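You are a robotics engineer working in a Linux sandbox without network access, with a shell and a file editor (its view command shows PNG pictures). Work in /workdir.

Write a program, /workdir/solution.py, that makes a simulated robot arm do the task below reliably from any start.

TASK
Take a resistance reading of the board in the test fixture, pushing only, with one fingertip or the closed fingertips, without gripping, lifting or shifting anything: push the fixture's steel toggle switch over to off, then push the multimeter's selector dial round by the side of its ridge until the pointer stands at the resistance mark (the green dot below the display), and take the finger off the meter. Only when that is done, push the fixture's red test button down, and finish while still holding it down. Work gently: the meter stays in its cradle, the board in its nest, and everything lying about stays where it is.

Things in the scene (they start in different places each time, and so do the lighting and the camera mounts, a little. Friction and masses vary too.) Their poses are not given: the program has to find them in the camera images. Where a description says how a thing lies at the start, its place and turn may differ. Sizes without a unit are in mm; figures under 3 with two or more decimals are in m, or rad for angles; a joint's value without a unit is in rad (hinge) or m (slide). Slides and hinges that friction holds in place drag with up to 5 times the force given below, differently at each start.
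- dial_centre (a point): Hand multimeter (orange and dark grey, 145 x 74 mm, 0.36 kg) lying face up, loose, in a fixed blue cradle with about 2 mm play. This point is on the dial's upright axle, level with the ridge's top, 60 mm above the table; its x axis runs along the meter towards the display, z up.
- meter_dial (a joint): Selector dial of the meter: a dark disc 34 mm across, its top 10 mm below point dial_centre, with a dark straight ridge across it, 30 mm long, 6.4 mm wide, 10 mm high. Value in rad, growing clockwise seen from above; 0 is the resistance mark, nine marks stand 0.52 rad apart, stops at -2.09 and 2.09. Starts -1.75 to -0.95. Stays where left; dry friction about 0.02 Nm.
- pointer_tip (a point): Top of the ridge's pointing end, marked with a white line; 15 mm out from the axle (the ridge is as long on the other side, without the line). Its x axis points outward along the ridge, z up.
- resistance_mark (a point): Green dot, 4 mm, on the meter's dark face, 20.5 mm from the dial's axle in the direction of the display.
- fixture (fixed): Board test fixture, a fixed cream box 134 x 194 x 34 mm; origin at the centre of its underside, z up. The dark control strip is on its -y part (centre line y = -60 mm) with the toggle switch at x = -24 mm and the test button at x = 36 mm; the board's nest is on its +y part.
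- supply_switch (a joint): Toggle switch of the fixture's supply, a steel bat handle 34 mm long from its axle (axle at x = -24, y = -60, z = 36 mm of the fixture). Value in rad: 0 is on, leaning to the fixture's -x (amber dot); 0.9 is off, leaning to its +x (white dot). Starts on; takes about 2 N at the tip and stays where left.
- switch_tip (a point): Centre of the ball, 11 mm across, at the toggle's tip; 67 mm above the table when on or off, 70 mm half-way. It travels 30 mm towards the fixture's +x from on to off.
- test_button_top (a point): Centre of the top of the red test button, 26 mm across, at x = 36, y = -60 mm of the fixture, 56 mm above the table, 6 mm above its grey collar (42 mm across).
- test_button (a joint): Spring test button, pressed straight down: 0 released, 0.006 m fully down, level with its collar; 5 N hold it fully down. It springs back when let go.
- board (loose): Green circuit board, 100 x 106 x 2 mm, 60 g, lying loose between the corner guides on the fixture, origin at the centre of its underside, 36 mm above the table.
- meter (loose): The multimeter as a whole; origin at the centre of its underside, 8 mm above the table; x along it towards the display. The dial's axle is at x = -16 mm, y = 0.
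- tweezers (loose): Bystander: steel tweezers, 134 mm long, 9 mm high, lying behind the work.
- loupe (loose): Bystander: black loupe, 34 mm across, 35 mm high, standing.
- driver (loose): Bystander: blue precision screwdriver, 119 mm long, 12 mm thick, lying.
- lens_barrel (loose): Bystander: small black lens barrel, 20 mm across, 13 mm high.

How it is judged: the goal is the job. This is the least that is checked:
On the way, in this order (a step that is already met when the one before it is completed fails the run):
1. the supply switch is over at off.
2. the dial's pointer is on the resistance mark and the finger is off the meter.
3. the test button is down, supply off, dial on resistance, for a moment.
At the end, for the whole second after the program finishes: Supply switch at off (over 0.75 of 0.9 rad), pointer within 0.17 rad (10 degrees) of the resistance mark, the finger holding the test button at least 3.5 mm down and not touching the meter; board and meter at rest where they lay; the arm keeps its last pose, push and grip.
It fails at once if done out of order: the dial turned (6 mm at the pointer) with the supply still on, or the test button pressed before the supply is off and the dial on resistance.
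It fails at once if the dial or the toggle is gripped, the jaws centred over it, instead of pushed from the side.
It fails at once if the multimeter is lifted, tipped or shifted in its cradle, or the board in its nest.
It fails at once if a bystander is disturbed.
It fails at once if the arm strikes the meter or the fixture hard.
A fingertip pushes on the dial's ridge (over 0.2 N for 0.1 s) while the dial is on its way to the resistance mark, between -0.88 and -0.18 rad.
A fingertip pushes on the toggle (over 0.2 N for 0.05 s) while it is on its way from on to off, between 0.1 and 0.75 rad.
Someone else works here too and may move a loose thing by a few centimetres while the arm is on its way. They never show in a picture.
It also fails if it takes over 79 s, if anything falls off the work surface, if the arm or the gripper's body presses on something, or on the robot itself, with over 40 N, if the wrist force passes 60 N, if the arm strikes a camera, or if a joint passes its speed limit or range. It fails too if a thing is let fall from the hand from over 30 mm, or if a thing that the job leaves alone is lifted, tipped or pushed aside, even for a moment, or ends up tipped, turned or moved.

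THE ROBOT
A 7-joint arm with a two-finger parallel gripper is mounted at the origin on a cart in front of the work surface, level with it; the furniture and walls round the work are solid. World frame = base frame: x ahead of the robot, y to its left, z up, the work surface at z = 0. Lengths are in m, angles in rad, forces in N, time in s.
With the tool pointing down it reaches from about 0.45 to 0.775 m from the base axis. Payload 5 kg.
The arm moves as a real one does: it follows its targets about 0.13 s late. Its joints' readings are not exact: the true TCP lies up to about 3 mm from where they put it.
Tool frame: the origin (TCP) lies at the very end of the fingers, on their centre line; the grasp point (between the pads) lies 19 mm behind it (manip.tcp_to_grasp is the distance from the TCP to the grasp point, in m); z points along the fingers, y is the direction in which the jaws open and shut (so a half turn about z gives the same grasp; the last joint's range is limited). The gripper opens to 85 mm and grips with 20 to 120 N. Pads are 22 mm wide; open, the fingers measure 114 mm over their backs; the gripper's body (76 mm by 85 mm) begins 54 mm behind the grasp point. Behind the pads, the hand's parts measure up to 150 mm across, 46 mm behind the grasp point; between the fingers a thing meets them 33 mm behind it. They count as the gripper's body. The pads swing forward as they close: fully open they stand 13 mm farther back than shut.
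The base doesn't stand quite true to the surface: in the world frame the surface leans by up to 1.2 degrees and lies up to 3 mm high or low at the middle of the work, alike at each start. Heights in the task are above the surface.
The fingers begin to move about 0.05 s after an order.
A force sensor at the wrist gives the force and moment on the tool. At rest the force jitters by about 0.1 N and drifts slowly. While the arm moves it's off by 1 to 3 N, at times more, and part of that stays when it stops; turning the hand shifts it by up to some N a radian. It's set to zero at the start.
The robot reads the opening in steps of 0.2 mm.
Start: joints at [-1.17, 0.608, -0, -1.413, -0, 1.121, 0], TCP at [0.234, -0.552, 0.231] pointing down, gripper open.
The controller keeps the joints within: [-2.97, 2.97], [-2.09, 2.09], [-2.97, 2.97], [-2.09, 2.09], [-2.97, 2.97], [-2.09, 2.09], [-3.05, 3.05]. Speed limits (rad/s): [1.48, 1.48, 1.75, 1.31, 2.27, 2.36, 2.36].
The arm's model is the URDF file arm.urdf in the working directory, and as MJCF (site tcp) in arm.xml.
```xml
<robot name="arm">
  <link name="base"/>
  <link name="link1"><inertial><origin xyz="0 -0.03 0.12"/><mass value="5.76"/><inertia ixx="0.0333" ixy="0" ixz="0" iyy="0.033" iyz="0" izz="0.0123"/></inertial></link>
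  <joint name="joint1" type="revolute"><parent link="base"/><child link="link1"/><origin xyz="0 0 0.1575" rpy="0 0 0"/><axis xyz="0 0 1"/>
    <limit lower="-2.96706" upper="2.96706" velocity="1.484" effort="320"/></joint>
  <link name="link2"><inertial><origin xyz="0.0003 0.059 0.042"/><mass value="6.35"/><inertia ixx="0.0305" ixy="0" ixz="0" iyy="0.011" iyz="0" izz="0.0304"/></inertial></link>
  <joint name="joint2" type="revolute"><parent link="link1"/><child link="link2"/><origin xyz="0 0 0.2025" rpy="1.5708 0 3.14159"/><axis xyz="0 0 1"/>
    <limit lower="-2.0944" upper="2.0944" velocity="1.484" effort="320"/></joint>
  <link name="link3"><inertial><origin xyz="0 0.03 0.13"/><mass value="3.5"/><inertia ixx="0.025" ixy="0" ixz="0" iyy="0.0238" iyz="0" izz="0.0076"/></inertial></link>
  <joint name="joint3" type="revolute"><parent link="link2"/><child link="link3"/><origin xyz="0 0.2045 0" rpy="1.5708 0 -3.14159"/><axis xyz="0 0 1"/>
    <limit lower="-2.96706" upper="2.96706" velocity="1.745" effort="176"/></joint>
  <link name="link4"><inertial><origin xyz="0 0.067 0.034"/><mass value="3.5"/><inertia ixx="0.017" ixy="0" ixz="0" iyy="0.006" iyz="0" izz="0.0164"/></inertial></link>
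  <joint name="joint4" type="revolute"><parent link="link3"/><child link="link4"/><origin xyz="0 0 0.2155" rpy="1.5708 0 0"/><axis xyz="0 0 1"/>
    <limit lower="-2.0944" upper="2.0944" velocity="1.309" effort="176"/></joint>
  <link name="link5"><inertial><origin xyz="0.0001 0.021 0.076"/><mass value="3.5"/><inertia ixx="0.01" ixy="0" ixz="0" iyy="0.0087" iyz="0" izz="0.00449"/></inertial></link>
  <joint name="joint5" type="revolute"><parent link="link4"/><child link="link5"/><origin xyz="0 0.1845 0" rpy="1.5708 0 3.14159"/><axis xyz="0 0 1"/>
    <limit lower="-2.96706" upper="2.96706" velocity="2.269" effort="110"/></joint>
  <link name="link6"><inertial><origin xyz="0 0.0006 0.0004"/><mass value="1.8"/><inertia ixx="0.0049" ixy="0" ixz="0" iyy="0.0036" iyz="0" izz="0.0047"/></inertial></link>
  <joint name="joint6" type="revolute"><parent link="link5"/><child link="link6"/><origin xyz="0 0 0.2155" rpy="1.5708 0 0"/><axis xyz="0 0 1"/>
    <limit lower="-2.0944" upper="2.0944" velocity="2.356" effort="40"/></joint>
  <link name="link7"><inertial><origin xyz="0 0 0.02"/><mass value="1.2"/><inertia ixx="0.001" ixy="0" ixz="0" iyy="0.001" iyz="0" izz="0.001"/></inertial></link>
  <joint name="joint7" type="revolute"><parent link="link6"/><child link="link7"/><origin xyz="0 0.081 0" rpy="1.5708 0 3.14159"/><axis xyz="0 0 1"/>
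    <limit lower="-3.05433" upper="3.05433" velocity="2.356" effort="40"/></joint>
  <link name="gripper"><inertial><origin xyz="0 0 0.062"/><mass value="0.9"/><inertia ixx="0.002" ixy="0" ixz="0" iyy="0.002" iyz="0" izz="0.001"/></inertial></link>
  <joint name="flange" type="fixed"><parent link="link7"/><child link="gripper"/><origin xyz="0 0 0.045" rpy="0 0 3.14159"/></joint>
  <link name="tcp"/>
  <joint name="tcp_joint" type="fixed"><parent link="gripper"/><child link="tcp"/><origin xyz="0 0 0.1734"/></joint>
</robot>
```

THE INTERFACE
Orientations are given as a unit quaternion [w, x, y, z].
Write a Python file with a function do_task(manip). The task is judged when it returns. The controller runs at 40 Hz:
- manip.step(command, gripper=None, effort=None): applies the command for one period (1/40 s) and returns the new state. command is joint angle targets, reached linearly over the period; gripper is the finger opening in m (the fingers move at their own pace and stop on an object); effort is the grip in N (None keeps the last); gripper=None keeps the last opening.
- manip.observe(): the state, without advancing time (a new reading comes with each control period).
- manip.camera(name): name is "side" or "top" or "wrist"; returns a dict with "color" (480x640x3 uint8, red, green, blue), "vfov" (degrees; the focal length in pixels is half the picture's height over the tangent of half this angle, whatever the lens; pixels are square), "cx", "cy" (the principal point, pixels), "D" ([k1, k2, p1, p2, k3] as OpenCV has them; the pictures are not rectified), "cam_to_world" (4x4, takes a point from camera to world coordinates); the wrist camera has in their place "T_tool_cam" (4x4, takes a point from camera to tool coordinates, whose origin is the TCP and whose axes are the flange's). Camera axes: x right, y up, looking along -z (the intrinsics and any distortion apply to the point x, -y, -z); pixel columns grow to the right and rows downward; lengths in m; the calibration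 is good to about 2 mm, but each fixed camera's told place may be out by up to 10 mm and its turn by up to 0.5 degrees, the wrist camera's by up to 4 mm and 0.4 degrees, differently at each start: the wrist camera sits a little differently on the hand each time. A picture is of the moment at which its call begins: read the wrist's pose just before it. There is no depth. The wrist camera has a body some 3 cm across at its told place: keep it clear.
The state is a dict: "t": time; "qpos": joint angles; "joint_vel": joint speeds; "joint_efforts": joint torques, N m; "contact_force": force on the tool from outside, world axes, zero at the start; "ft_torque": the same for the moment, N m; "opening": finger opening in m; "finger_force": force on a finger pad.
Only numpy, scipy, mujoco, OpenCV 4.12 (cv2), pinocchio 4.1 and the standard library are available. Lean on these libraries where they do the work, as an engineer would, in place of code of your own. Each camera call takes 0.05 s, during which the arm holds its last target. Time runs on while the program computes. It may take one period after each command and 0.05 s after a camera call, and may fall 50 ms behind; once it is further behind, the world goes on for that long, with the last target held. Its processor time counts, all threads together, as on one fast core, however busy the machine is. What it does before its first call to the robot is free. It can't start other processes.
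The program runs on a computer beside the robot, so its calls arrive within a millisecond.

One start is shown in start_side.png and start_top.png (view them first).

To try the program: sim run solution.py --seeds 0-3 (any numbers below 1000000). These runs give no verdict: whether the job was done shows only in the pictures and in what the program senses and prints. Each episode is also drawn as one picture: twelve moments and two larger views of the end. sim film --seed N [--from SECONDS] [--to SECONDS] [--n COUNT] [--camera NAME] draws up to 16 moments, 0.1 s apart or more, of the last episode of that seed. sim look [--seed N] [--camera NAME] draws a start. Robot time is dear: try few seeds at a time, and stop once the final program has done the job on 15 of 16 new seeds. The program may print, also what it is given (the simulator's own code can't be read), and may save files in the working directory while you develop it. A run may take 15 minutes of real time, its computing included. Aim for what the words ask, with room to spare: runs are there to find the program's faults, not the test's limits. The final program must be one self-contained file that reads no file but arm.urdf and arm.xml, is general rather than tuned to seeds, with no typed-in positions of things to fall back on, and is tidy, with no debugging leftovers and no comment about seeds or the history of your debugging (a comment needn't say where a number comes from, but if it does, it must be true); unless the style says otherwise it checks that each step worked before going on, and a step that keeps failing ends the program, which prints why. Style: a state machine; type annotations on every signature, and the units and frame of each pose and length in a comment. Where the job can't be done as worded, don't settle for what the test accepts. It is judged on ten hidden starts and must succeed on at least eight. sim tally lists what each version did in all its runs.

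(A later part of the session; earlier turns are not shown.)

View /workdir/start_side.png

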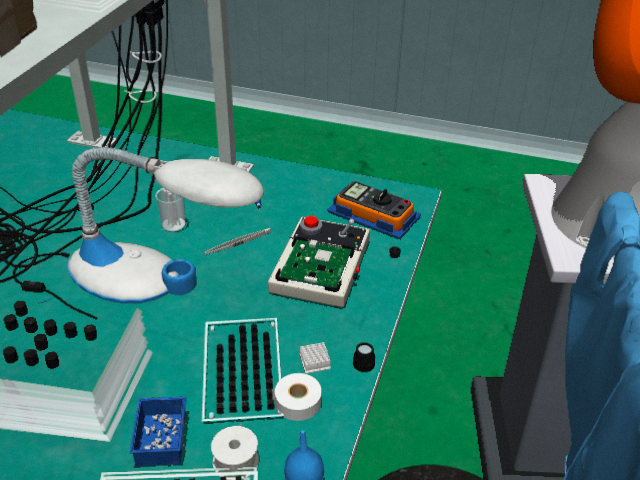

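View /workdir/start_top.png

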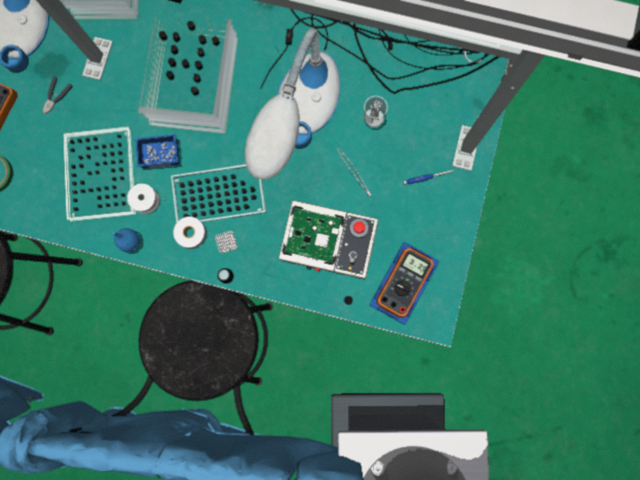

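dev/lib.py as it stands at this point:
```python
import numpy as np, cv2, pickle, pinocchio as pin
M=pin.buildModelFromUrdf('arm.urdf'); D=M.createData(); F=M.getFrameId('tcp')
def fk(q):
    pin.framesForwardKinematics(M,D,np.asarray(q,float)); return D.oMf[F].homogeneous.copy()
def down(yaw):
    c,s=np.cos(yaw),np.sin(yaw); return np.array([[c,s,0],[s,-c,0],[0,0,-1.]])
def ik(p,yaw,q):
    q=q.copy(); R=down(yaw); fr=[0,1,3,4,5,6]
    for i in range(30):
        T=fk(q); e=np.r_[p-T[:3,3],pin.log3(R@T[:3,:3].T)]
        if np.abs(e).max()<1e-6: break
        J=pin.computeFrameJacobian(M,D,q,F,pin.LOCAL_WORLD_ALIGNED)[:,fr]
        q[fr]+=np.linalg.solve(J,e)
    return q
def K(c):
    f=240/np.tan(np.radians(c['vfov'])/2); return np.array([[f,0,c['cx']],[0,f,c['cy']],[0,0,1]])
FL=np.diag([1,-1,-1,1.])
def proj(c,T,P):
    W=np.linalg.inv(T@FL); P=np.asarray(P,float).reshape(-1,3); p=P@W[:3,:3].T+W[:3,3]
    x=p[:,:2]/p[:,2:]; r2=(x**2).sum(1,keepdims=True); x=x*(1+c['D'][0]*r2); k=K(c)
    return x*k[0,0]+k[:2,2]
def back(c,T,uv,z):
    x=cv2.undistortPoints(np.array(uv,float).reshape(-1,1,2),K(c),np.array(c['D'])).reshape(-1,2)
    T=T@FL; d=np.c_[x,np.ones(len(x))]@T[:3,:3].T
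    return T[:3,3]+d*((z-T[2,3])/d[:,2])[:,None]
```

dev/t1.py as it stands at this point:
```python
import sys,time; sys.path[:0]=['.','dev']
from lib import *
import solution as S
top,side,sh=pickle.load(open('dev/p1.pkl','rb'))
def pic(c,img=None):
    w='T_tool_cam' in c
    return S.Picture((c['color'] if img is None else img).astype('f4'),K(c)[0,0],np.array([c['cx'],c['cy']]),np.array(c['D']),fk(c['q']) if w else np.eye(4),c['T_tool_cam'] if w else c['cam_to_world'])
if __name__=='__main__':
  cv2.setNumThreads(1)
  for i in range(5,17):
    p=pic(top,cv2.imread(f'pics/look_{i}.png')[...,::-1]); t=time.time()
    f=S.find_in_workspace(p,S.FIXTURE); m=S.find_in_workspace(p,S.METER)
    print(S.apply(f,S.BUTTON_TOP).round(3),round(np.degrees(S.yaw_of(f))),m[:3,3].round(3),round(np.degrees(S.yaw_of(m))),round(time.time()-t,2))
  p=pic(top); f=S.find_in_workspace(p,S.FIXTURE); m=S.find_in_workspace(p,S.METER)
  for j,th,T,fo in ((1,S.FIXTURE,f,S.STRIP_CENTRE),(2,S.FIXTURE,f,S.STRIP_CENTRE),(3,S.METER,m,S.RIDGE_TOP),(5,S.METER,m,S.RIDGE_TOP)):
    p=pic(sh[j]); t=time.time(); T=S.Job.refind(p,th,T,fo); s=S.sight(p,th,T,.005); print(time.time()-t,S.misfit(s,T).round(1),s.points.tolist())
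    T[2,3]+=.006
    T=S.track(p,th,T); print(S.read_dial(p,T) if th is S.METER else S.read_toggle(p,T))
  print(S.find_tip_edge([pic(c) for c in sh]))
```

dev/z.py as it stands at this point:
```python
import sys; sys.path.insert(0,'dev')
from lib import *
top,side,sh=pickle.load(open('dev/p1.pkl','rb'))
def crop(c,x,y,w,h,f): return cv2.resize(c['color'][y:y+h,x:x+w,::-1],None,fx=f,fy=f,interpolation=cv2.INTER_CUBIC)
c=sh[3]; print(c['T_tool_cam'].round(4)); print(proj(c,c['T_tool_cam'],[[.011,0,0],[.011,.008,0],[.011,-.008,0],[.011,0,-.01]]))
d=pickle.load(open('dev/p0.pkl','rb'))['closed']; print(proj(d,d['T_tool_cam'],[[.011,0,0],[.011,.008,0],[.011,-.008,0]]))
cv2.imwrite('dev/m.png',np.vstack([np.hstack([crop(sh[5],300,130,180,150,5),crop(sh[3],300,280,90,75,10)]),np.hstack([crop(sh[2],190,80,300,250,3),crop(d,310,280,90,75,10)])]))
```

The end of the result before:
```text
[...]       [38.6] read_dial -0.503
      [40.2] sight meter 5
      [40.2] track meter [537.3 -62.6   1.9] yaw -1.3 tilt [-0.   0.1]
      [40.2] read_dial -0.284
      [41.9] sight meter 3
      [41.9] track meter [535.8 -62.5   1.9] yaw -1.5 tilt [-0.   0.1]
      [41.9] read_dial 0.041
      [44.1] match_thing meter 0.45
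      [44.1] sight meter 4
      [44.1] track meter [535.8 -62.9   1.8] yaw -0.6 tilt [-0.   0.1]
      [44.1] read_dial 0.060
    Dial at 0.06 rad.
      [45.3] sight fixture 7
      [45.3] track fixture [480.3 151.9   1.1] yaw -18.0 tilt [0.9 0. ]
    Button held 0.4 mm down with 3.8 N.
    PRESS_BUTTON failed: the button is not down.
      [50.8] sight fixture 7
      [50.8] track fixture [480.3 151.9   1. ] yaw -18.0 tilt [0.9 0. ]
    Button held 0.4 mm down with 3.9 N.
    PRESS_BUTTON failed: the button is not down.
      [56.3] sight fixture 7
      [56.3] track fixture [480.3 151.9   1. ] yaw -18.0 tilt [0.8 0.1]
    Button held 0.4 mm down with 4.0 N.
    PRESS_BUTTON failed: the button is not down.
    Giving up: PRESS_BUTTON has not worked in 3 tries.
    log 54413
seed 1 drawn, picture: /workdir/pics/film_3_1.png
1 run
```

```bash
cd /workdir; cat > dev/f.py <<'E'
import sys; sys.path[:0]=['.','dev']
from lib import *
L=pickle.load(open(f'dev/logs/{sys.argv[1]}.pkl','rb')); S=np.array(L['steps'])
for a in sys.argv[2:]:
    t0,t1,k,fr=a.split(','); T=L['fixture' if fr=='f' else 'meter']; Ti=np.linalg.inv(T); print('--')
    for r in S[(S[:,0]>=float(t0))&(S[:,0]<=float(t1))][::int(k)]:
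        A=Ti@fk(r[1:8]); B=Ti@fk(r[11:18]); print(f'{r[0]:.2f}',(A[:3,3]*1e3).round(2),((B-A)[:3,3]*1e3).round(2),(Ti[:3,:3]@r[8:11]).round(1),round(r[-1]*1e3,1))
E
python dev/f.py 54413 12.5,15.5,3,f 21,26,4,f 33.5,43,6,m 47,49.5,2,f
cat > dev/s.py <<'E'
import sys,pickle,cv2,numpy as np
L=pickle.load(open(f'dev/logs/{sys.argv[1]}.pkl','rb'))
ims=[cv2.putText(c['color'][:340,100:580,::-1].copy(),f"{c['t']:.1f}",(5,20),0,.7,(0,255,255),2) for c in L['shots'][1:]][:16]
ims+=[ims[0]*0]*(-len(ims)%4)
cv2.imwrite('dev/m.png',np.vstack([np.hstack(ims[i:i+4]) for i in range(0,len(ims),4)]))
E
python dev/s.py 54413
```

View /workdir/dev/m.png

```text
--
12.51 [-60.18 -56.68  59.17] [0.46 0.   0.31] [0.3 1.6 0.6] 0.0
12.58 [-59.9  -56.68  59.35] [0.6  0.   0.39] [0.3 1.8 0.2] 0.0
12.66 [-59.54 -56.67  59.59] [0.74 0.   0.47] [-0.   1.7  0.5] 0.0
12.73 [-59.09 -56.67  59.87] [0.89 0.   0.54] [0.1 1.6 0.5] 0.0
12.81 [-58.55 -56.67  60.2 ] [1.02 0.01 0.6 ] [ 0.   1.8 -0. ] 0.0
12.88 [-57.93 -56.66  60.56] [1.16 0.01 0.64] [ 0.5  1.7 -0.1] 0.0
12.96 [-57.23 -56.65  60.95] [1.3  0.01 0.67] [0.5 1.8 0.1] 0.0
13.03 [-56.44 -56.65  61.36] [1.43 0.01 0.69] [0.4 1.5 0.3] 0.0
13.11 [-55.57 -56.64  61.78] [1.56 0.01 0.7 ] [0.1 1.9 0. ] 0.0
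13.18 [-55.   -56.73  62.1 ] [2.05 0.11 0.79] [-5.   2.8 -4.1] -0.0
13.26 [-54.15 -56.72  62.47] [2.33 0.11 0.82] [-5.5  3.5 -2.9] -0.0
13.33 [-53.13 -56.71  62.87] [2.5  0.11 0.78] [-6.5  3.3 -0.8] -0.0
13.41 [-52.04 -56.7   63.27] [2.66 0.11 0.72] [-8.   2.8  1.7] -0.0
13.48 [-50.9  -56.69  63.65] [2.8  0.1  0.64] [-9.4  3.1  4.8] -0.0
13.56 [-49.7  -56.66  64.  ] [2.91 0.09 0.54] [-10.6   3.    8.5] -0.0
13.63 [-48.45 -56.64  64.31] [-0.42 -0.01  0.07] [-11.9   2.6  12.1] -0.0
13.71 [-48.48 -56.6   64.58] [-0.43 -0.07  2.31] [-7.2  3.2  7.2] -0.0
13.78 [-48.85 -56.65  65.93] [-0.13 -0.05  6.05] [-1.3  1.7 -2.9] -0.0
13.86 [-48.97 -56.74  69.51] [-0.1   0.01  9.21] [-0.   1.9 -1.7] 0.0
13.93 [-49.02 -56.76  75.01] [-0.15 -0.02 10.88] [ 0.3  1.8 -0.6] 0.0
14.01 [-49.09 -56.75  81.55] [-0.17 -0.06 10.66] [ 0.8  1.4 -0.2] 0.0
14.08 [-49.14 -56.75  87.98] [-0.17 -0.08  8.54] [0.8 1.7 0.6] 0.0
14.16 [-49.17 -56.76  93.17] [-0.16 -0.08  4.88] [0.4 2.  1.3] 0.0
14.23 [-49.2  -56.76  96.23] [-0.05 -0.04  1.82] [0.4 1.7 1. ] 0.0
14.31 [-49.19 -56.77  97.45] [0.19 0.08 0.62] [0.2 1.5 0.2] 0.0
14.38 [-49.06 -56.73  97.87] [0.46 0.23 0.24] [-0.   1.3 -0.1] 0.0
14.46 [-48.77 -56.59  98.02] [0.73 0.35 0.13] [-0.1  1.9 -0.6] 0.0
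14.53 [-48.33 -56.38  98.1 ] [1.   0.46 0.1 ] [ 0.2  1.8 -0.2] 0.0
14.61 [-47.72 -56.09  98.17] [1.24 0.57 0.11] [0.5 1.7 0. ] 0.0
14.68 [-46.97 -55.74  98.23] [1.46 0.67 0.12] [ 0.5  1.4 -0.1] 0.0
14.76 [-46.08 -55.33  98.31] [1.67 0.77 0.14] [ 0.4  1.6 -0.2] 0.0
14.83 [-45.07 -54.86  98.39] [1.85 0.85 0.15] [0.4 1.4 0. ] 0.0
14.91 [-43.94 -54.34  98.48] [2.   0.92 0.17] [0.1 0.9 0.6] 0.0
14.98 [-42.75 -53.8   98.58] [2.15 1.   0.18] [0.6 0.4 0.4] 0.0
15.06 [-41.48 -53.21  98.69] [2.29 1.07 0.18] [0.4 1.1 0.1] 0.0
15.13 [-40.08 -52.56  98.8 ] [2.32 1.07 0.18] [0.3 0.4 0.1] 0.0
15.21 [-38.67 -51.9   98.92] [2.36 1.09 0.19] [-0.1 -0.1 -0.7] 0.0
15.28 [-37.24 -51.24  99.03] [2.37 1.1  0.19] [-0.2  0.8 -0.2] 0.0
15.36 [-35.79 -50.57  99.15] [2.35 1.09 0.19] [0.7 0.  0.2] 0.0
15.43 [-34.36 -49.91  99.26] [2.31 1.07 0.19] [-0.1 -0.3  0.7] 0.0
--
21.01 [-54.49 -56.79  62.35] [0.02 0.   0.  ] [0.3 1.2 0.2] 0.0
21.11 [-54.46 -56.79  62.36] [0.13 0.   0.05] [0.3 1.1 0.2] 0.0
21.21 [-54.34 -56.79  62.4 ] [0.29 0.   0.12] [0.5 1.2 0.2] 0.0
21.31 [-54.1  -56.79  62.51] [0.45 0.   0.18] [0.4 1.5 0.3] 0.0
21.41 [-53.72 -56.78  62.66] [0.62 0.   0.24] [0.4 1.5 0.1] 0.0
21.51 [-53.2  -56.78  62.86] [0.78 0.   0.29] [ 0.1  1.6 -0. ] 0.0
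21.61 [-52.56 -56.77  63.09] [0.93 0.01 0.32] [0.3 1.5 0.4] 0.0
21.71 [-51.79 -56.76  63.35] [1.08 0.   0.34] [0.  1.6 0.2] 0.0
21.81 [-50.89 -56.76  63.63] [1.22 0.01 0.35] [0.5 1.7 0.4] 0.0
21.91 [-49.89 -56.75  63.91] [1.35 0.01 0.34] [-0.   1.3  0. ] 0.0
22.01 [-48.79 -56.74  64.18] [1.47 0.01 0.31] [-0.6  1.8 -0.7] 0.0
22.11 [-48.12 -56.83  64.3 ] [2.11 0.12 0.41] [-6.4  3.2 -1.3] -0.0
22.21 [-46.94 -56.81  64.52] [2.29 0.1  0.36] [-7.4  2.8  2. ] -0.0
22.31 [-45.63 -56.78  64.73] [2.39 0.09 0.26] [-8.4  2.6  5.6] -0.0
22.41 [-44.23 -56.75  64.91] [2.43 0.07 0.14] [-9.5  2.4  9.8] -0.0
22.51 [-42.76 -56.72  65.03] [2.41 0.06 0.02] [-9.5  1.8 11.6] -0.0
22.61 [-41.28 -56.71  65.05] [ 2.36  0.05 -0.04] [-8.9  2.2  9.9] -0.0
22.71 [-39.82 -56.71  65.01] [ 2.3   0.06 -0.09] [-7.7  2.   8.2] -0.0
22.81 [-38.4  -56.73  64.92] [ 2.23  0.07 -0.14] [-7.3  1.7  8.3] -0.0
22.91 [-37.01 -56.73  64.79] [ 2.14  0.07 -0.19] [-7.   1.8  7.9] -0.0
23.01 [-35.68 -56.73  64.61] [ 2.03  0.08 -0.24] [-7.   1.6  7.8] -0.0
23.11 [-34.43 -56.73  64.4 ] [ 1.91  0.08 -0.28] [-6.8  1.6  7.1] -0.0
23.21 [-33.27 -56.73  64.16] [ 1.78  0.08 -0.3 ] [-6.1  1.6  7. ] -0.0
23.31 [-32.2  -56.72  63.9 ] [ 1.64  0.08 -0.31] [-6.   1.1  7. ] -0.0
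23.41 [-31.25 -56.72  63.64] [ 1.48  0.08 -0.3 ] [-6.   1.2  6.7] -0.0
23.51 [-30.41 -56.72  63.39] [ 1.33  0.07 -0.27] [-5.9  1.4  6.7] -0.0
23.61 [-29.7  -56.72  63.16] [ 1.17  0.07 -0.24] [-6.   1.5  6.8] -0.0
23.71 [-29.12 -56.72  62.96] [ 1.    0.07 -0.2 ] [-5.7  1.4  6.9] -0.0
23.81 [-28.68 -56.71  62.8 ] [ 0.83  0.07 -0.15] [-5.8  1.1  7.2] -0.0
23.91 [-28.36 -56.71  62.68] [ 0.66  0.07 -0.09] [-5.9  1.3  7.3] -0.0
24.01 [-28.19 -56.71  62.62] [ 0.5   0.07 -0.03] [-5.9  1.3  7.7] -0.0
24.11 [-28.12 -56.71  62.6 ] [ 0.43  0.06 -0.01] [-5.9  1.3  7.4] -0.0
24.21 [-28.1  -56.71  62.59] [ 0.51  0.06 -0.03] [-6.   1.1  7.6] -0.0
24.31 [-28.01 -56.71  62.57] [ 0.71  0.06 -0.08] [-6.1  1.2  7.3] -0.0
24.41 [-27.76 -56.71  62.5 ] [ 0.91  0.07 -0.13] [-6.2  1.3  7.3] -0.0
24.51 [-27.38 -56.71  62.39] [ 1.08  0.07 -0.16] [-6.2  1.5  7.1] -0.0
24.61 [-26.88 -56.71  62.24] [ 1.18  0.07 -0.18] [-6.2  1.5  7.2] -0.0
24.71 [-26.45 -56.74  62.03] [ 1.34  0.1  -0.12] [-7.8  2.1  5.2] -0.0
24.81 [-25.91 -56.74  61.86] [ 1.31  0.1  -0.09] [-7.8  2.1  5.2] -0.0
24.91 [-25.49 -56.76  61.71] [-0.1   0.02  0.02] [-9.9  2.   6.3] -0.0
25.01 [-25.85 -56.71  61.68] [-0.8  -0.01  0.03] [-5.2  2.3  5.7] -0.0
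25.11 [-26.57 -56.68  61.74] [-1.95 -0.01 -0.07] [0.3 2.  2.3] -0.0
25.21 [-28.12 -56.69  61.68] [-1.97  0.04 -0.04] [0.3 1.7 0.6] 0.0
25.31 [-29.62 -56.66  61.65] [-0.89  0.01  0.13] [0.5 1.7 0.3] 0.0
25.41 [-30.35 -56.68  62.06] [-0.21  0.01  3.18] [ 0.4  1.5 -0.5] 0.0
25.51 [-30.58 -56.71  65.03] [-0.08 -0.    7.46] [ 0.6  1.9 -1.2] 0.0
25.61 [-30.69 -56.73  71.32] [-0.1  -0.03 10.4 ] [ 0.6  1.6 -0.4] 0.0
25.71 [-30.76 -56.75  79.78] [-0.15 -0.06 10.87] [ 1.   1.4 -0.3] 0.0
25.81 [-30.82 -56.76  88.4 ] [-0.17 -0.08  8.69] [-0.1  1.9  0.2] 0.0
25.91 [-30.87 -56.78  95.07] [-0.15 -0.08  4.36] [0.4 2.  0.4] 0.0
--
33.51 [-12.84  24.22  58.71] [ 0.01  0.   -2.83] [0.6 1.4 0.2] 0.0
33.66 [-12.85  24.22  55.57] [ 0.01  0.   -1.69] [0.8 1.4 0. ] 0.0
33.81 [-12.86  24.23  53.9 ] [ 0.02 -0.   -0.41] [ 0.9  1.4 -0.1] 0.0
33.96 [-12.84  24.23  53.54] [ 0.01 -0.   -0.04] [0.8 1.3 0.1] 0.0
34.11 [-12.84  24.22  53.5 ] [ 0.06 -0.01 -0.  ] [ 0.7  1.3 -0.1] 0.0
34.26 [-12.62  24.14  53.5 ] [ 0.62 -0.14 -0.  ] [0.7 1.1 0.3] 0.0
34.41 [-11.72  23.92  53.5 ] [ 1.05 -0.28 -0.  ] [0.2 1.4 0.2] 0.0
34.56 [-10.43  23.58  53.49] [ 0.97 -0.26 -0.  ] [0.8 1.3 0.4] 0.0
34.71 [-9.38 23.3  53.49] [ 0.41 -0.11  0.  ] [0.6 0.9 0.2] 0.0
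34.86 [-9.01 23.21 53.49] [0.14 0.02 0.  ] [0.9 1.1 0.2] 0.0
35.01 [-8.81 23.29 53.49] [0.24 0.07 0.  ] [0.5 0.8 0.5] 0.0
35.16 [-8.52 23.4  53.49] [0.43 0.14 0.01] [-0.1  1.2  0.5] 0.0
35.31 [-8.06 23.6  53.47] [0.66 0.18 0.03] [-0.3  1.3  0.4] 0.0
35.46 [-7.35 23.85 53.47] [0.81 0.2  0.03] [-0.4  1.4  0.7] 0.0
35.61 [-6.45 24.12 53.46] [0.95 0.21 0.03] [-0.3  1.   0.3] 0.0
35.76 [-5.4  24.4  53.46] [1.1  0.19 0.03] [-1.2  1.4  0.6] 0.0
35.91 [-4.53 24.65 53.38] [1.57 0.14 0.11] [-5.2  0.9  2.1] 0.0
36.06 [-3.39 24.83 53.34] [1.88 0.09 0.16] [-6.5  0.8  2.1] 0.0
36.21 [-1.96 24.95 53.33] [1.99 0.01 0.17] [-6.9  1.   2.1] 0.0
36.36 [-0.42 25.05 53.32] [ 2.03 -0.16  0.17] [-6.7  2.2  2.5] 0.0
36.51 [ 1.19 25.05 53.32] [ 2.03 -0.35  0.17] [-6.8  3.3  2. ] 0.0
36.66 [ 2.81 24.88 53.32] [ 1.99 -0.47  0.17] [-7.   3.5  2.3] 0.0
36.81 [ 4.39 24.57 53.32] [ 1.93 -0.57  0.17] [-6.9  3.3  1.6] 0.0
36.96 [ 5.9  24.16 53.32] [ 1.86 -0.64  0.18] [-6.6  3.6  2.3] 0.0
37.11 [ 7.35 23.74 53.33] [ 1.72 -0.77  0.17] [-5.9  5.1  1.4] 0.0
37.26 [ 8.72 23.28 53.34] [ 1.54 -0.88  0.15] [-5.8  6.   1.5] 0.0
37.41 [ 9.96 22.79 53.36] [ 1.33 -0.96  0.13] [-4.3  7.3  1.6] 0.0
37.56 [11.05 22.29 53.38] [ 1.1  -1.    0.11] [-3.6  7.8  1. ] 0.0
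37.71 [11.98 21.81 53.41] [ 0.88 -0.99  0.09] [-3.   7.9  1. ] 0.0
37.86 [12.73 21.37 53.44] [ 0.66 -0.94  0.06] [-2.2  8.   1.2] 0.0
38.01 [13.3  21.01 53.46] [ 0.45 -0.86  0.03] [-1.6  7.9  1.2] 0.0
38.16 [13.69 20.75 53.48] [ 0.26 -0.76  0.01] [-1.4  8.   1.5] -0.0
38.31 [13.89 20.62 53.49] [ 0.1  -0.65  0.  ] [-0.5  7.4  1.5] -0.0
38.46 [13.93 20.58 53.49] [ 0.05 -0.61 -0.  ] [-0.5  7.4  1.6] -0.0
38.61 [13.94 20.57 53.49] [ 0.04 -0.61 -0.  ] [-0.4  7.4  1.3] -0.0
38.81 [13.97 20.55 53.49] [ 0.18 -0.72 -0.  ] [-0.4  7.4  1.4] -0.0
38.96 [14.22 20.38 53.5 ] [ 0.41 -0.95 -0.01] [-0.6  8.1  1.9] -0.0
39.11 [14.77 19.98 53.52] [ 0.54 -1.17 -0.03] [-0.6  9.1  2.6] -0.0
39.26 [15.55 19.38 53.55] [ 0.55 -1.34 -0.06] [-0.4  9.7  3. ] -0.0
39.41 [16.41 18.63 53.59] [ 0.42 -1.4  -0.1 ] [0.4 9.6 3.1] -0.0
39.56 [17.23 17.87 53.62] [ 0.2  -1.35 -0.14] [1.6 9.6 3.5] -0.0
39.71 [17.89 17.2  53.65] [-0.07 -1.18 -0.17] [2.2 9.7 3.2] -0.0
39.86 [18.29 16.76 53.67] [-0.34 -0.9  -0.18] [2.6 9.1 3.2] -0.0
40.01 [18.43 16.59 53.68] [-0.48 -0.73 -0.19] [3.1 8.9 2.7] -0.0
40.16 [18.45 16.56 53.68] [-0.5  -0.71 -0.19] [3.4 9.  3.1] -0.0
40.36 [18.46 16.55 53.68] [-0.45 -0.77 -0.2 ] [3.2 8.6 2.9] -0.0
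40.51 [18.57 16.42 53.69] [-0.29 -1.02 -0.2 ] [3.5 9.3 2.9] -0.0
40.66 [18.92 16.01 53.7 ] [-0.18 -1.29 -0.21] [3.9 9.3 2.9] -0.0
40.81 [19.45 15.31 53.72] [-0.15 -1.49 -0.24] [4.  9.8 3.9] -0.0
40.96 [20.02 14.39 53.74] [-0.16 -1.58 -0.25] [4.2 9.5 4.2] -0.0
41.11 [20.54 13.36 53.73] [-0.19 -1.55 -0.24] [3.6 9.  3.9] -0.0
41.26 [20.96 12.36 53.71] [-0.25 -1.38 -0.22] [3.3 8.5 3.6] -0.0
41.41 [21.25 11.53 53.68] [-0.32 -1.11 -0.2 ] [2.5 7.8 3.3] -0.0
41.56 [21.4  11.   53.66] [-0.39 -0.77 -0.18] [2.7 7.5 2.8] -0.0
41.71 [21.42 10.8  53.64] [-0.41 -0.57 -0.16] [2.1 6.8 2.2] -0.0
41.86 [21.41 10.76 53.63] [-0.4  -0.53 -0.15] [2.  6.4 2.1] -0.0
42.06 [21.42 10.81 53.63] [-0.29 -0.21 -0.15] [2.  6.3 2.2] -0.0
42.21 [21.45 11.31 53.56] [ 0.16  0.83 -0.07] [ 0.   3.2 -0.1] 0.0
42.36 [21.71 12.49 53.48] [0.38 1.2  0.  ] [-1.1 -0.2  0.4] 0.0
42.51 [22.1  13.72 53.49] [0.11 0.33 0.5 ] [-1.   0.1  0.1] 0.0
42.66 [22.12 14.02 55.47] [0.09 0.02 5.7 ] [-1.4  0.1 -0.4] 0.0
42.81 [22.15 14.03 63.9 ] [ 0.08 -0.02 10.4 ] [-0.7 -0.  -0.5] 0.0
42.96 [22.24 14.01 77.04] [-0.   -0.02 11.31] [-1.  -0.5  0. ] 0.0
--
47.01 [ 36.   -60.04  66.25] [ 0.04  0.02 -3.26] [-1.2 -0.8  0.5] 0.0
47.06 [ 36.01 -60.04  64.9 ] [ 0.04  0.02 -2.98] [-1.1 -0.3  0.2] 0.0
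47.11 [ 36.03 -60.03  63.66] [ 0.04  0.02 -2.66] [-0.8 -0.3  0.2] 0.0
47.16 [ 36.04 -60.03  62.54] [ 0.04  0.02 -2.3 ] [-1.1 -0.4 -0. ] 0.0
47.21 [ 36.05 -60.02  61.56] [ 0.04  0.02 -1.9 ] [-1.3 -0.8  1.4] 0.0
47.26 [ 36.06 -60.02  60.76] [ 0.03  0.02 -1.49] [-1.4 -0.8  2. ] 0.0
47.31 [ 36.06 -60.02  60.12] [ 0.03  0.02 -1.05] [-1.4 -1.   2.2] 0.0
47.36 [ 36.06 -60.02  59.66] [ 0.03  0.02 -0.61] [-1.7 -1.1  2.5] 0.0
47.41 [ 36.07 -60.02  59.38] [ 0.03  0.01 -0.33] [-1.6 -1.3  2.9] 0.0
47.46 [ 36.07 -60.02  59.23] [ 0.03  0.01 -0.18] [-1.7 -1.3  3.4] 0.0
47.51 [ 36.07 -60.02  59.15] [ 0.03  0.01 -0.1 ] [-1.7 -1.3  3.2] 0.0
47.56 [ 36.07 -60.02  59.12] [ 0.03  0.01 -0.07] [-1.7 -1.2  3. ] 0.0
47.61 [ 36.07 -60.02  59.1 ] [ 0.02  0.01 -0.06] [-1.8 -1.4  3.1] 0.0
47.66 [ 36.07 -60.02  59.1 ] [ 0.03  0.01 -0.05] [-1.8 -1.4  3.3] 0.0
47.71 [ 36.07 -60.02  59.09] [ 0.03  0.01 -0.06] [-1.7 -1.4  3.2] 0.0
47.76 [ 36.07 -60.02  59.09] [ 0.02  0.01 -0.09] [-1.9 -1.4  3.2] 0.0
47.81 [ 36.07 -60.02  59.07] [ 0.02  0.01 -0.12] [-1.9 -1.3  3.4] 0.0
47.86 [ 36.07 -60.02  59.04] [ 0.02  0.01 -0.16] [-1.8 -1.2  3.3] 0.0
47.91 [ 36.07 -60.02  59.  ] [ 0.02  0.01 -0.2 ] [-1.9 -1.2  3.2] 0.0
47.96 [ 36.07 -60.02  58.94] [ 0.02  0.01 -0.24] [-1.8 -1.2  3.4] 0.0
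48.01 [ 36.07 -60.02  58.86] [ 0.02  0.01 -0.28] [-1.6 -1.1  3.4] 0.0
48.06 [ 36.07 -60.02  58.77] [ 0.03  0.01 -0.32] [-1.7 -1.2  3.7] 0.0
48.11 [ 36.07 -60.01  58.67] [ 0.02  0.01 -0.36] [-1.8 -1.2  3.5] 0.0
48.16 [ 36.07 -60.02  58.55] [ 0.02  0.01 -0.4 ] [-1.7 -1.2  3.6] 0.0
48.21 [ 36.07 -60.02  58.41] [ 0.02  0.01 -0.43] [-1.4 -0.9  3.7] 0.0
48.26 [ 36.07 -60.01  58.26] [ 0.03  0.01 -0.47] [-1.9 -1.2  4. ] 0.0
48.31 [ 36.07 -60.02  58.09] [ 0.02  0.01 -0.5 ] [-2. -1.  4.] 0.0
48.36 [ 36.07 -60.01  57.91] [ 0.02  0.01 -0.54] [-1.9 -1.   4. ] 0.0
48.41 [ 36.07 -60.02  57.72] [ 0.02  0.01 -0.57] [-1.7 -1.1  4.4] 0.0
48.46 [ 36.07 -60.02  57.52] [ 0.02  0.01 -0.6 ] [-1.8 -1.1  4.2] 0.0
48.51 [ 36.07 -60.01  57.3 ] [ 0.03  0.01 -0.63] [-1.8 -1.   4.3] 0.0
48.56 [ 36.07 -60.01  57.07] [ 0.03  0.01 -0.66] [-1.8 -1.1  4.5] 0.0
48.61 [ 36.07 -60.01  56.83] [ 0.02  0.01 -0.69] [-2.2 -1.4  4.5] 0.0
48.66 [ 36.07 -60.01  56.58] [ 0.02  0.01 -0.72] [-2.5 -1.1  4.6] 0.0
48.71 [ 36.07 -60.01  56.32] [ 0.03  0.01 -0.74] [-2.  -1.2  4.8] 0.0
48.76 [ 36.07 -60.01  56.05] [ 0.03  0.01 -0.76] [-2.2 -1.   4.9] 0.0
48.81 [ 36.07 -60.01  55.77] [ 0.03  0.01 -0.78] [-2.2 -1.4  5.2] 0.0
48.86 [ 36.07 -60.01  55.5 ] [ 0.03  0.01 -0.81] [-3.  -1.6 10.5] 0.0
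48.91 [ 36.08 -60.    55.36] [-0.02 -0.01  0.14] [-4.2 -2.3 17.2] 0.0
48.96 [ 36.05 -60.02  55.47] [0.01 0.01 0.04] [-3.9 -2.4 12.9] 0.0
49.01 [ 36.05 -60.02  55.54] [ 0.02  0.01 -0.04] [-3.1 -2.   9.7] 0.0
49.06 [ 36.04 -60.02  55.58] [ 0.02  0.01 -0.07] [-2.7 -1.9  8.1] 0.0
49.11 [ 36.04 -60.03  55.59] [ 0.03  0.01 -0.09] [-2.8 -1.7  7.4] 0.0
49.16 [ 36.04 -60.03  55.6 ] [ 0.03  0.01 -0.09] [-2.4 -1.8  7.2] 0.0
49.21 [ 36.04 -60.03  55.6 ] [ 0.03  0.01 -0.1 ] [-2.5 -1.8  7. ] 0.0
49.26 [ 36.03 -60.02  55.6 ] [ 0.03  0.01 -0.1 ] [-2.4 -1.5  6.8] 0.0
49.31 [ 36.03 -60.03  55.6 ] [ 0.03  0.01 -0.1 ] [-2.5 -1.7  6.9] 0.0
49.36 [ 36.03 -60.03  55.6 ] [ 0.03  0.01 -0.1 ] [-2.5 -1.7  6.8] 0.0
49.41 [ 36.03 -60.03  55.61] [0.02 0.01 0.41] [-2.5 -1.6  6.6] 0.0
49.46 [ 36.02 -60.03  55.73] [0.01 0.01 1.79] [-1.9 -1.4  4.9] 0.0
```

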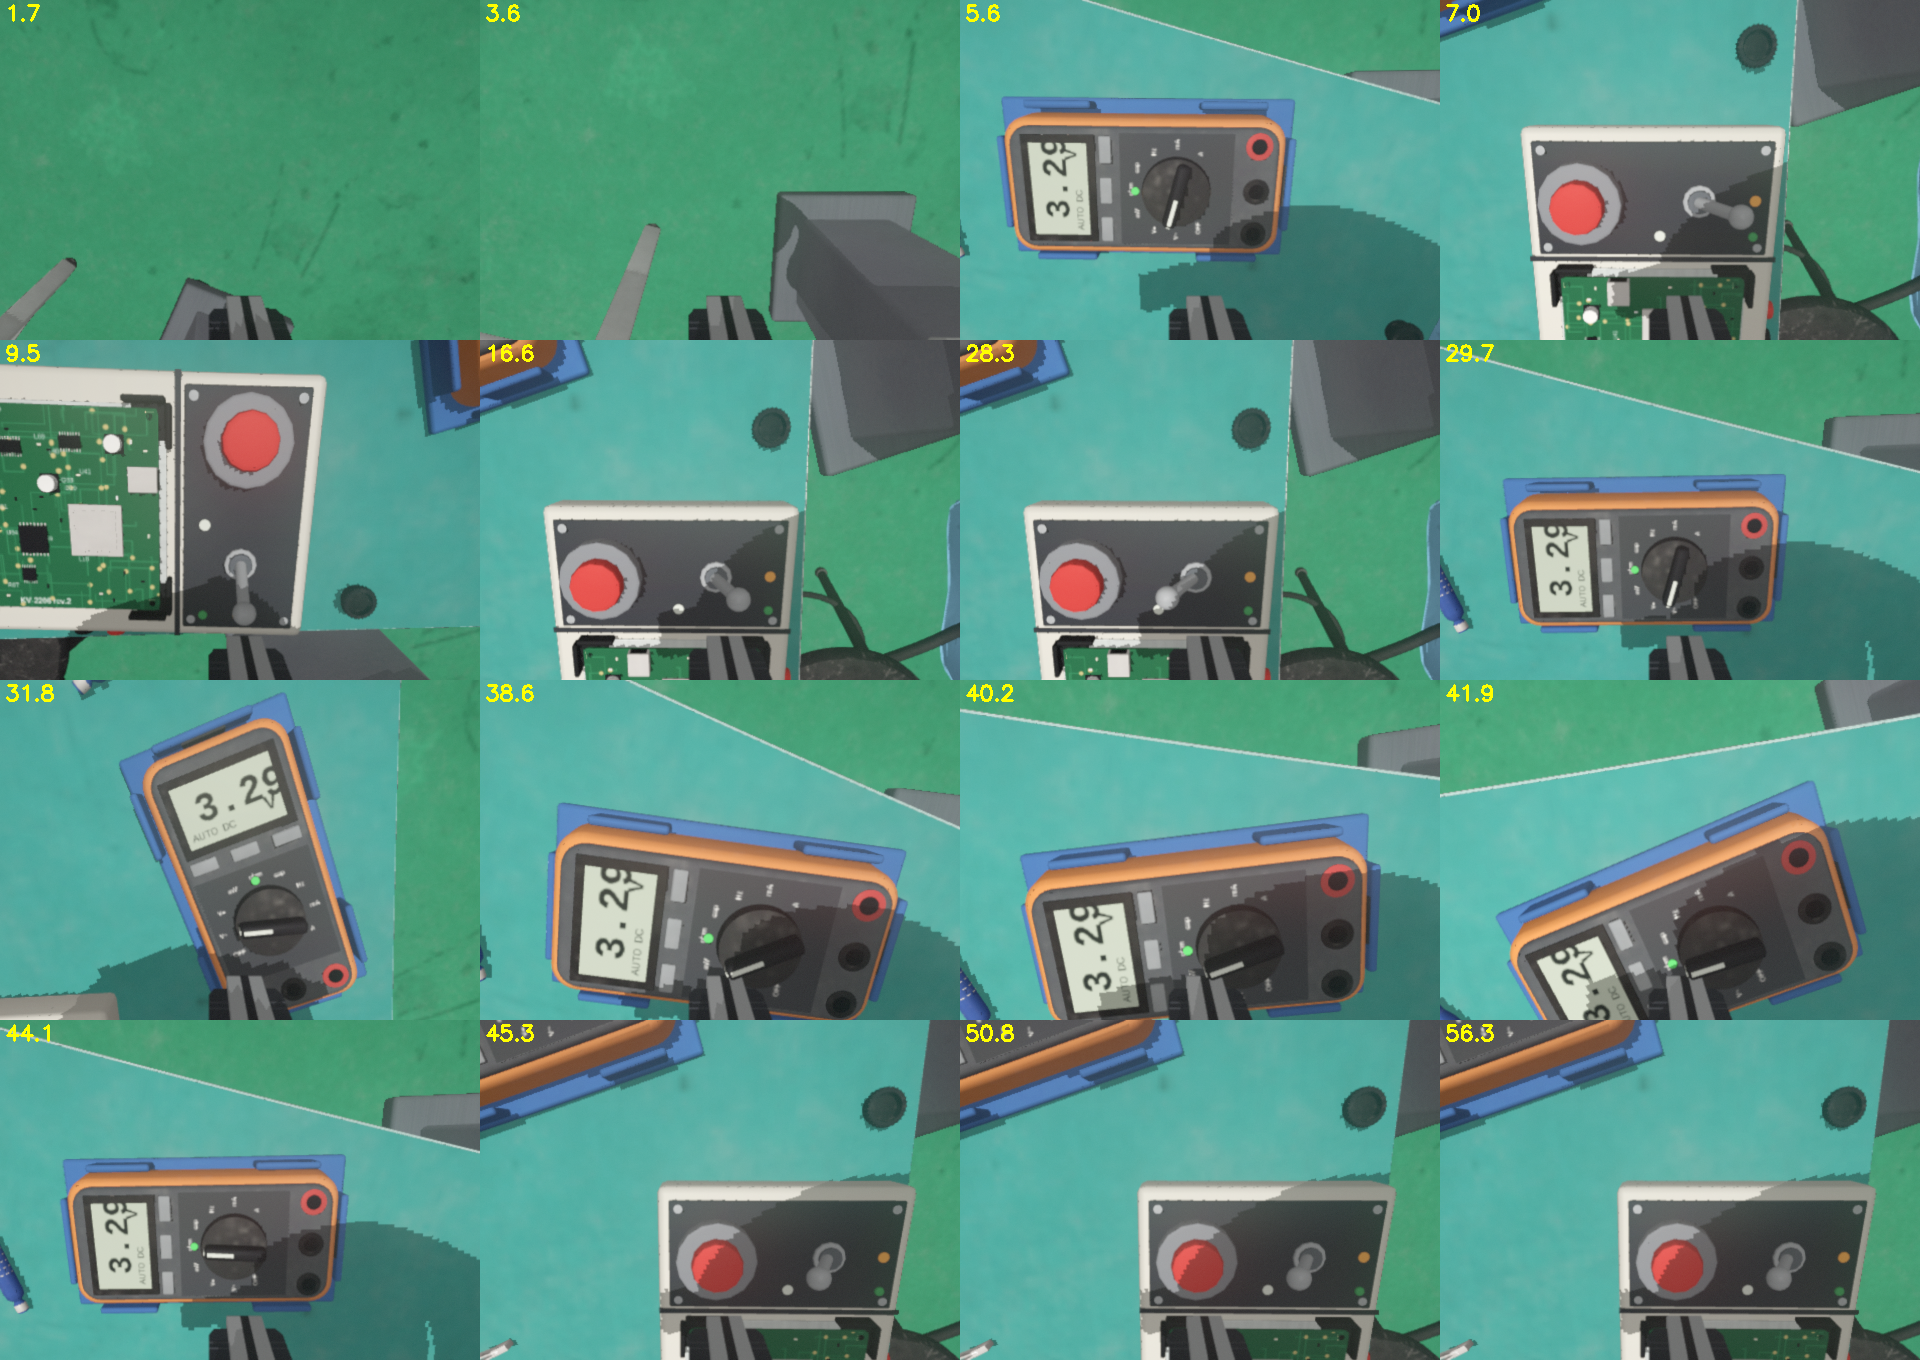

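```bash
cd /workdir; cat > dev/ba2.py <<'E'
import sys; sys.path[:0]=['.','dev']
from t1 import *
from scipy.optimize import least_squares
np.set_printoptions(suppress=True)
L=pickle.load(open(f'dev/logs/{sys.argv[1]}.pkl','rb')); sh=L['shots']
tp=[e[0] for e in L['events'] if e[2:]==('push_dial',)][0] if 0 else [e[0] for e in L['events'] if e[1]=='state' and e[2]=='push_dial'][0]
obs=[]; keys=[]; first=True
for t,n,r in L['events']:
    if n=='sight':
        name,pts,px,j=r
        if name=='meter' and t>tp+4: continue
        for p,u in zip(pts,px):
            k=(name,tuple(p))
            if k not in keys: keys.append(k)
            obs.append((keys.index(k),j,u))
        if name=='meter':
            p=pic(sh[j]); p.mount=L['mount']; d=S.read_dial(p,L['meter']); c=S.rot_z(-d)@[.007,0,.06]
            u=S.find_mark(p,L['meter'],S.Mark(tuple(c),.0029,S.paleness),.006)
            k=('meter',(.002,.007,.06))
            if k not in keys: keys.append(k)
            if u is not None: obs.append((keys.index(k),j,u))
P0=np.array([S.apply(L[n],p) for n,p in keys]); X0=sh[1]['T_tool_cam']; Ts=[fk(c['q']) for c in sh]
def res(x):
    P=x[6:].reshape(-1,3); A=S.nudged(X0,x[:6])
    return np.r_[np.concatenate([proj(sh[j],Ts[j]@A,P[i])[0]-p for i,j,p in obs])/.3,x[:3]/.004,x[3:6]/.005]
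r=least_squares(res,np.r_[np.zeros(6),P0.ravel()],loss='soft_l1',x_scale=1e-3)
sd=np.sqrt(np.diag(np.linalg.inv(r.jac.T@r.jac)))*1e3
print((r.x[:6]*1e3).round(2),sd[:6].round(2),np.median(abs(r.fun))*.3)
for (n,p),w in zip(keys,r.x[6:].reshape(-1,3)): print(n,np.array(p)*1e3,(S.apply(np.linalg.inv(L[n]),w)*1e3).round(1),(w*1e3).round(1))
E
python dev/ba2.py 54413; sim film --seed 1 --from 33 --to 50 --n 12 --camera side
```

```text
[ 2.92  1.1  -0.36 -2.53 -0.05  0.45] [0.57 0.49 3.93 2.32 2.92 1.05] 0.05265769354198824
meter [20.5  0.  40.8] [20.2  2.1 45.5] [556.  -61.   47.4]
meter [-39.8 -23.4  40.8] [-40.1 -20.1  46.3] [495.5 -82.5  48.1]
meter [35.3 20.  40.8] [35.  21.9 45.9] [570.9 -41.3  47.7]
meter [35.3  0.  40.8] [35.1  1.9 45.6] [570.8 -61.3  47.5]
meter [ 35.3 -20.   40.8] [ 35.  -18.1  45.8] [570.6 -81.3  47.7]
meter [ 2.  7. 60.] [ 2.2  9.1 64.5] [538.1 -53.7  66.3]
fixture [ 36. -60.  53.] [ 35.9 -59.9  58. ] [496.8  83.9  58.9]
fixture [ -4.5 -41.3  37. ] [ -4.1 -40.9  41.2] [464.3 114.3  42.5]
fixture [-53.3 -60.5  37. ] [-53.2 -59.9  41.3] [411.8 111.4  43.4]
fixture [ 56.  -34.5  37. ] [ 55.9 -34.4  41.3] [523.5 101.9  41.7]
fixture [ 56.  -85.5  37. ] [ 56.  -85.4  41.4] [507.8  53.4  42.1]
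fixture [-56.  -34.5  37. ] [-56.2 -34.3  41.4] [416.8 136.6  43.4]
fixture [-56.  -85.5  37. ] [-56.  -85.5  41.8] [401.2  87.9  44. ]
picture: /workdir/pics/part_0_1.png
```

View /workdir/pics/part_0_1.png

```bash
cd /workdir; cat > dev/z.py <<'E'
import sys; sys.path.insert(0,'dev')
from lib import *
sh=pickle.load(open('dev/logs/54413.pkl','rb'))['shots']
def crop(c,x,y,w,h,f): return cv2.resize((255*(c['color'][y:y+h,x:x+w,::-1]/255)**.6).astype('u1'),None,fx=f,fy=f,interpolation=cv2.INTER_CUBIC)
cv2.imwrite('dev/m.png',np.hstack([crop(sh[i],290,210,140,140,6) for i in (10,12)]))
E
python dev/z.py
```

View /workdir/dev/m.png

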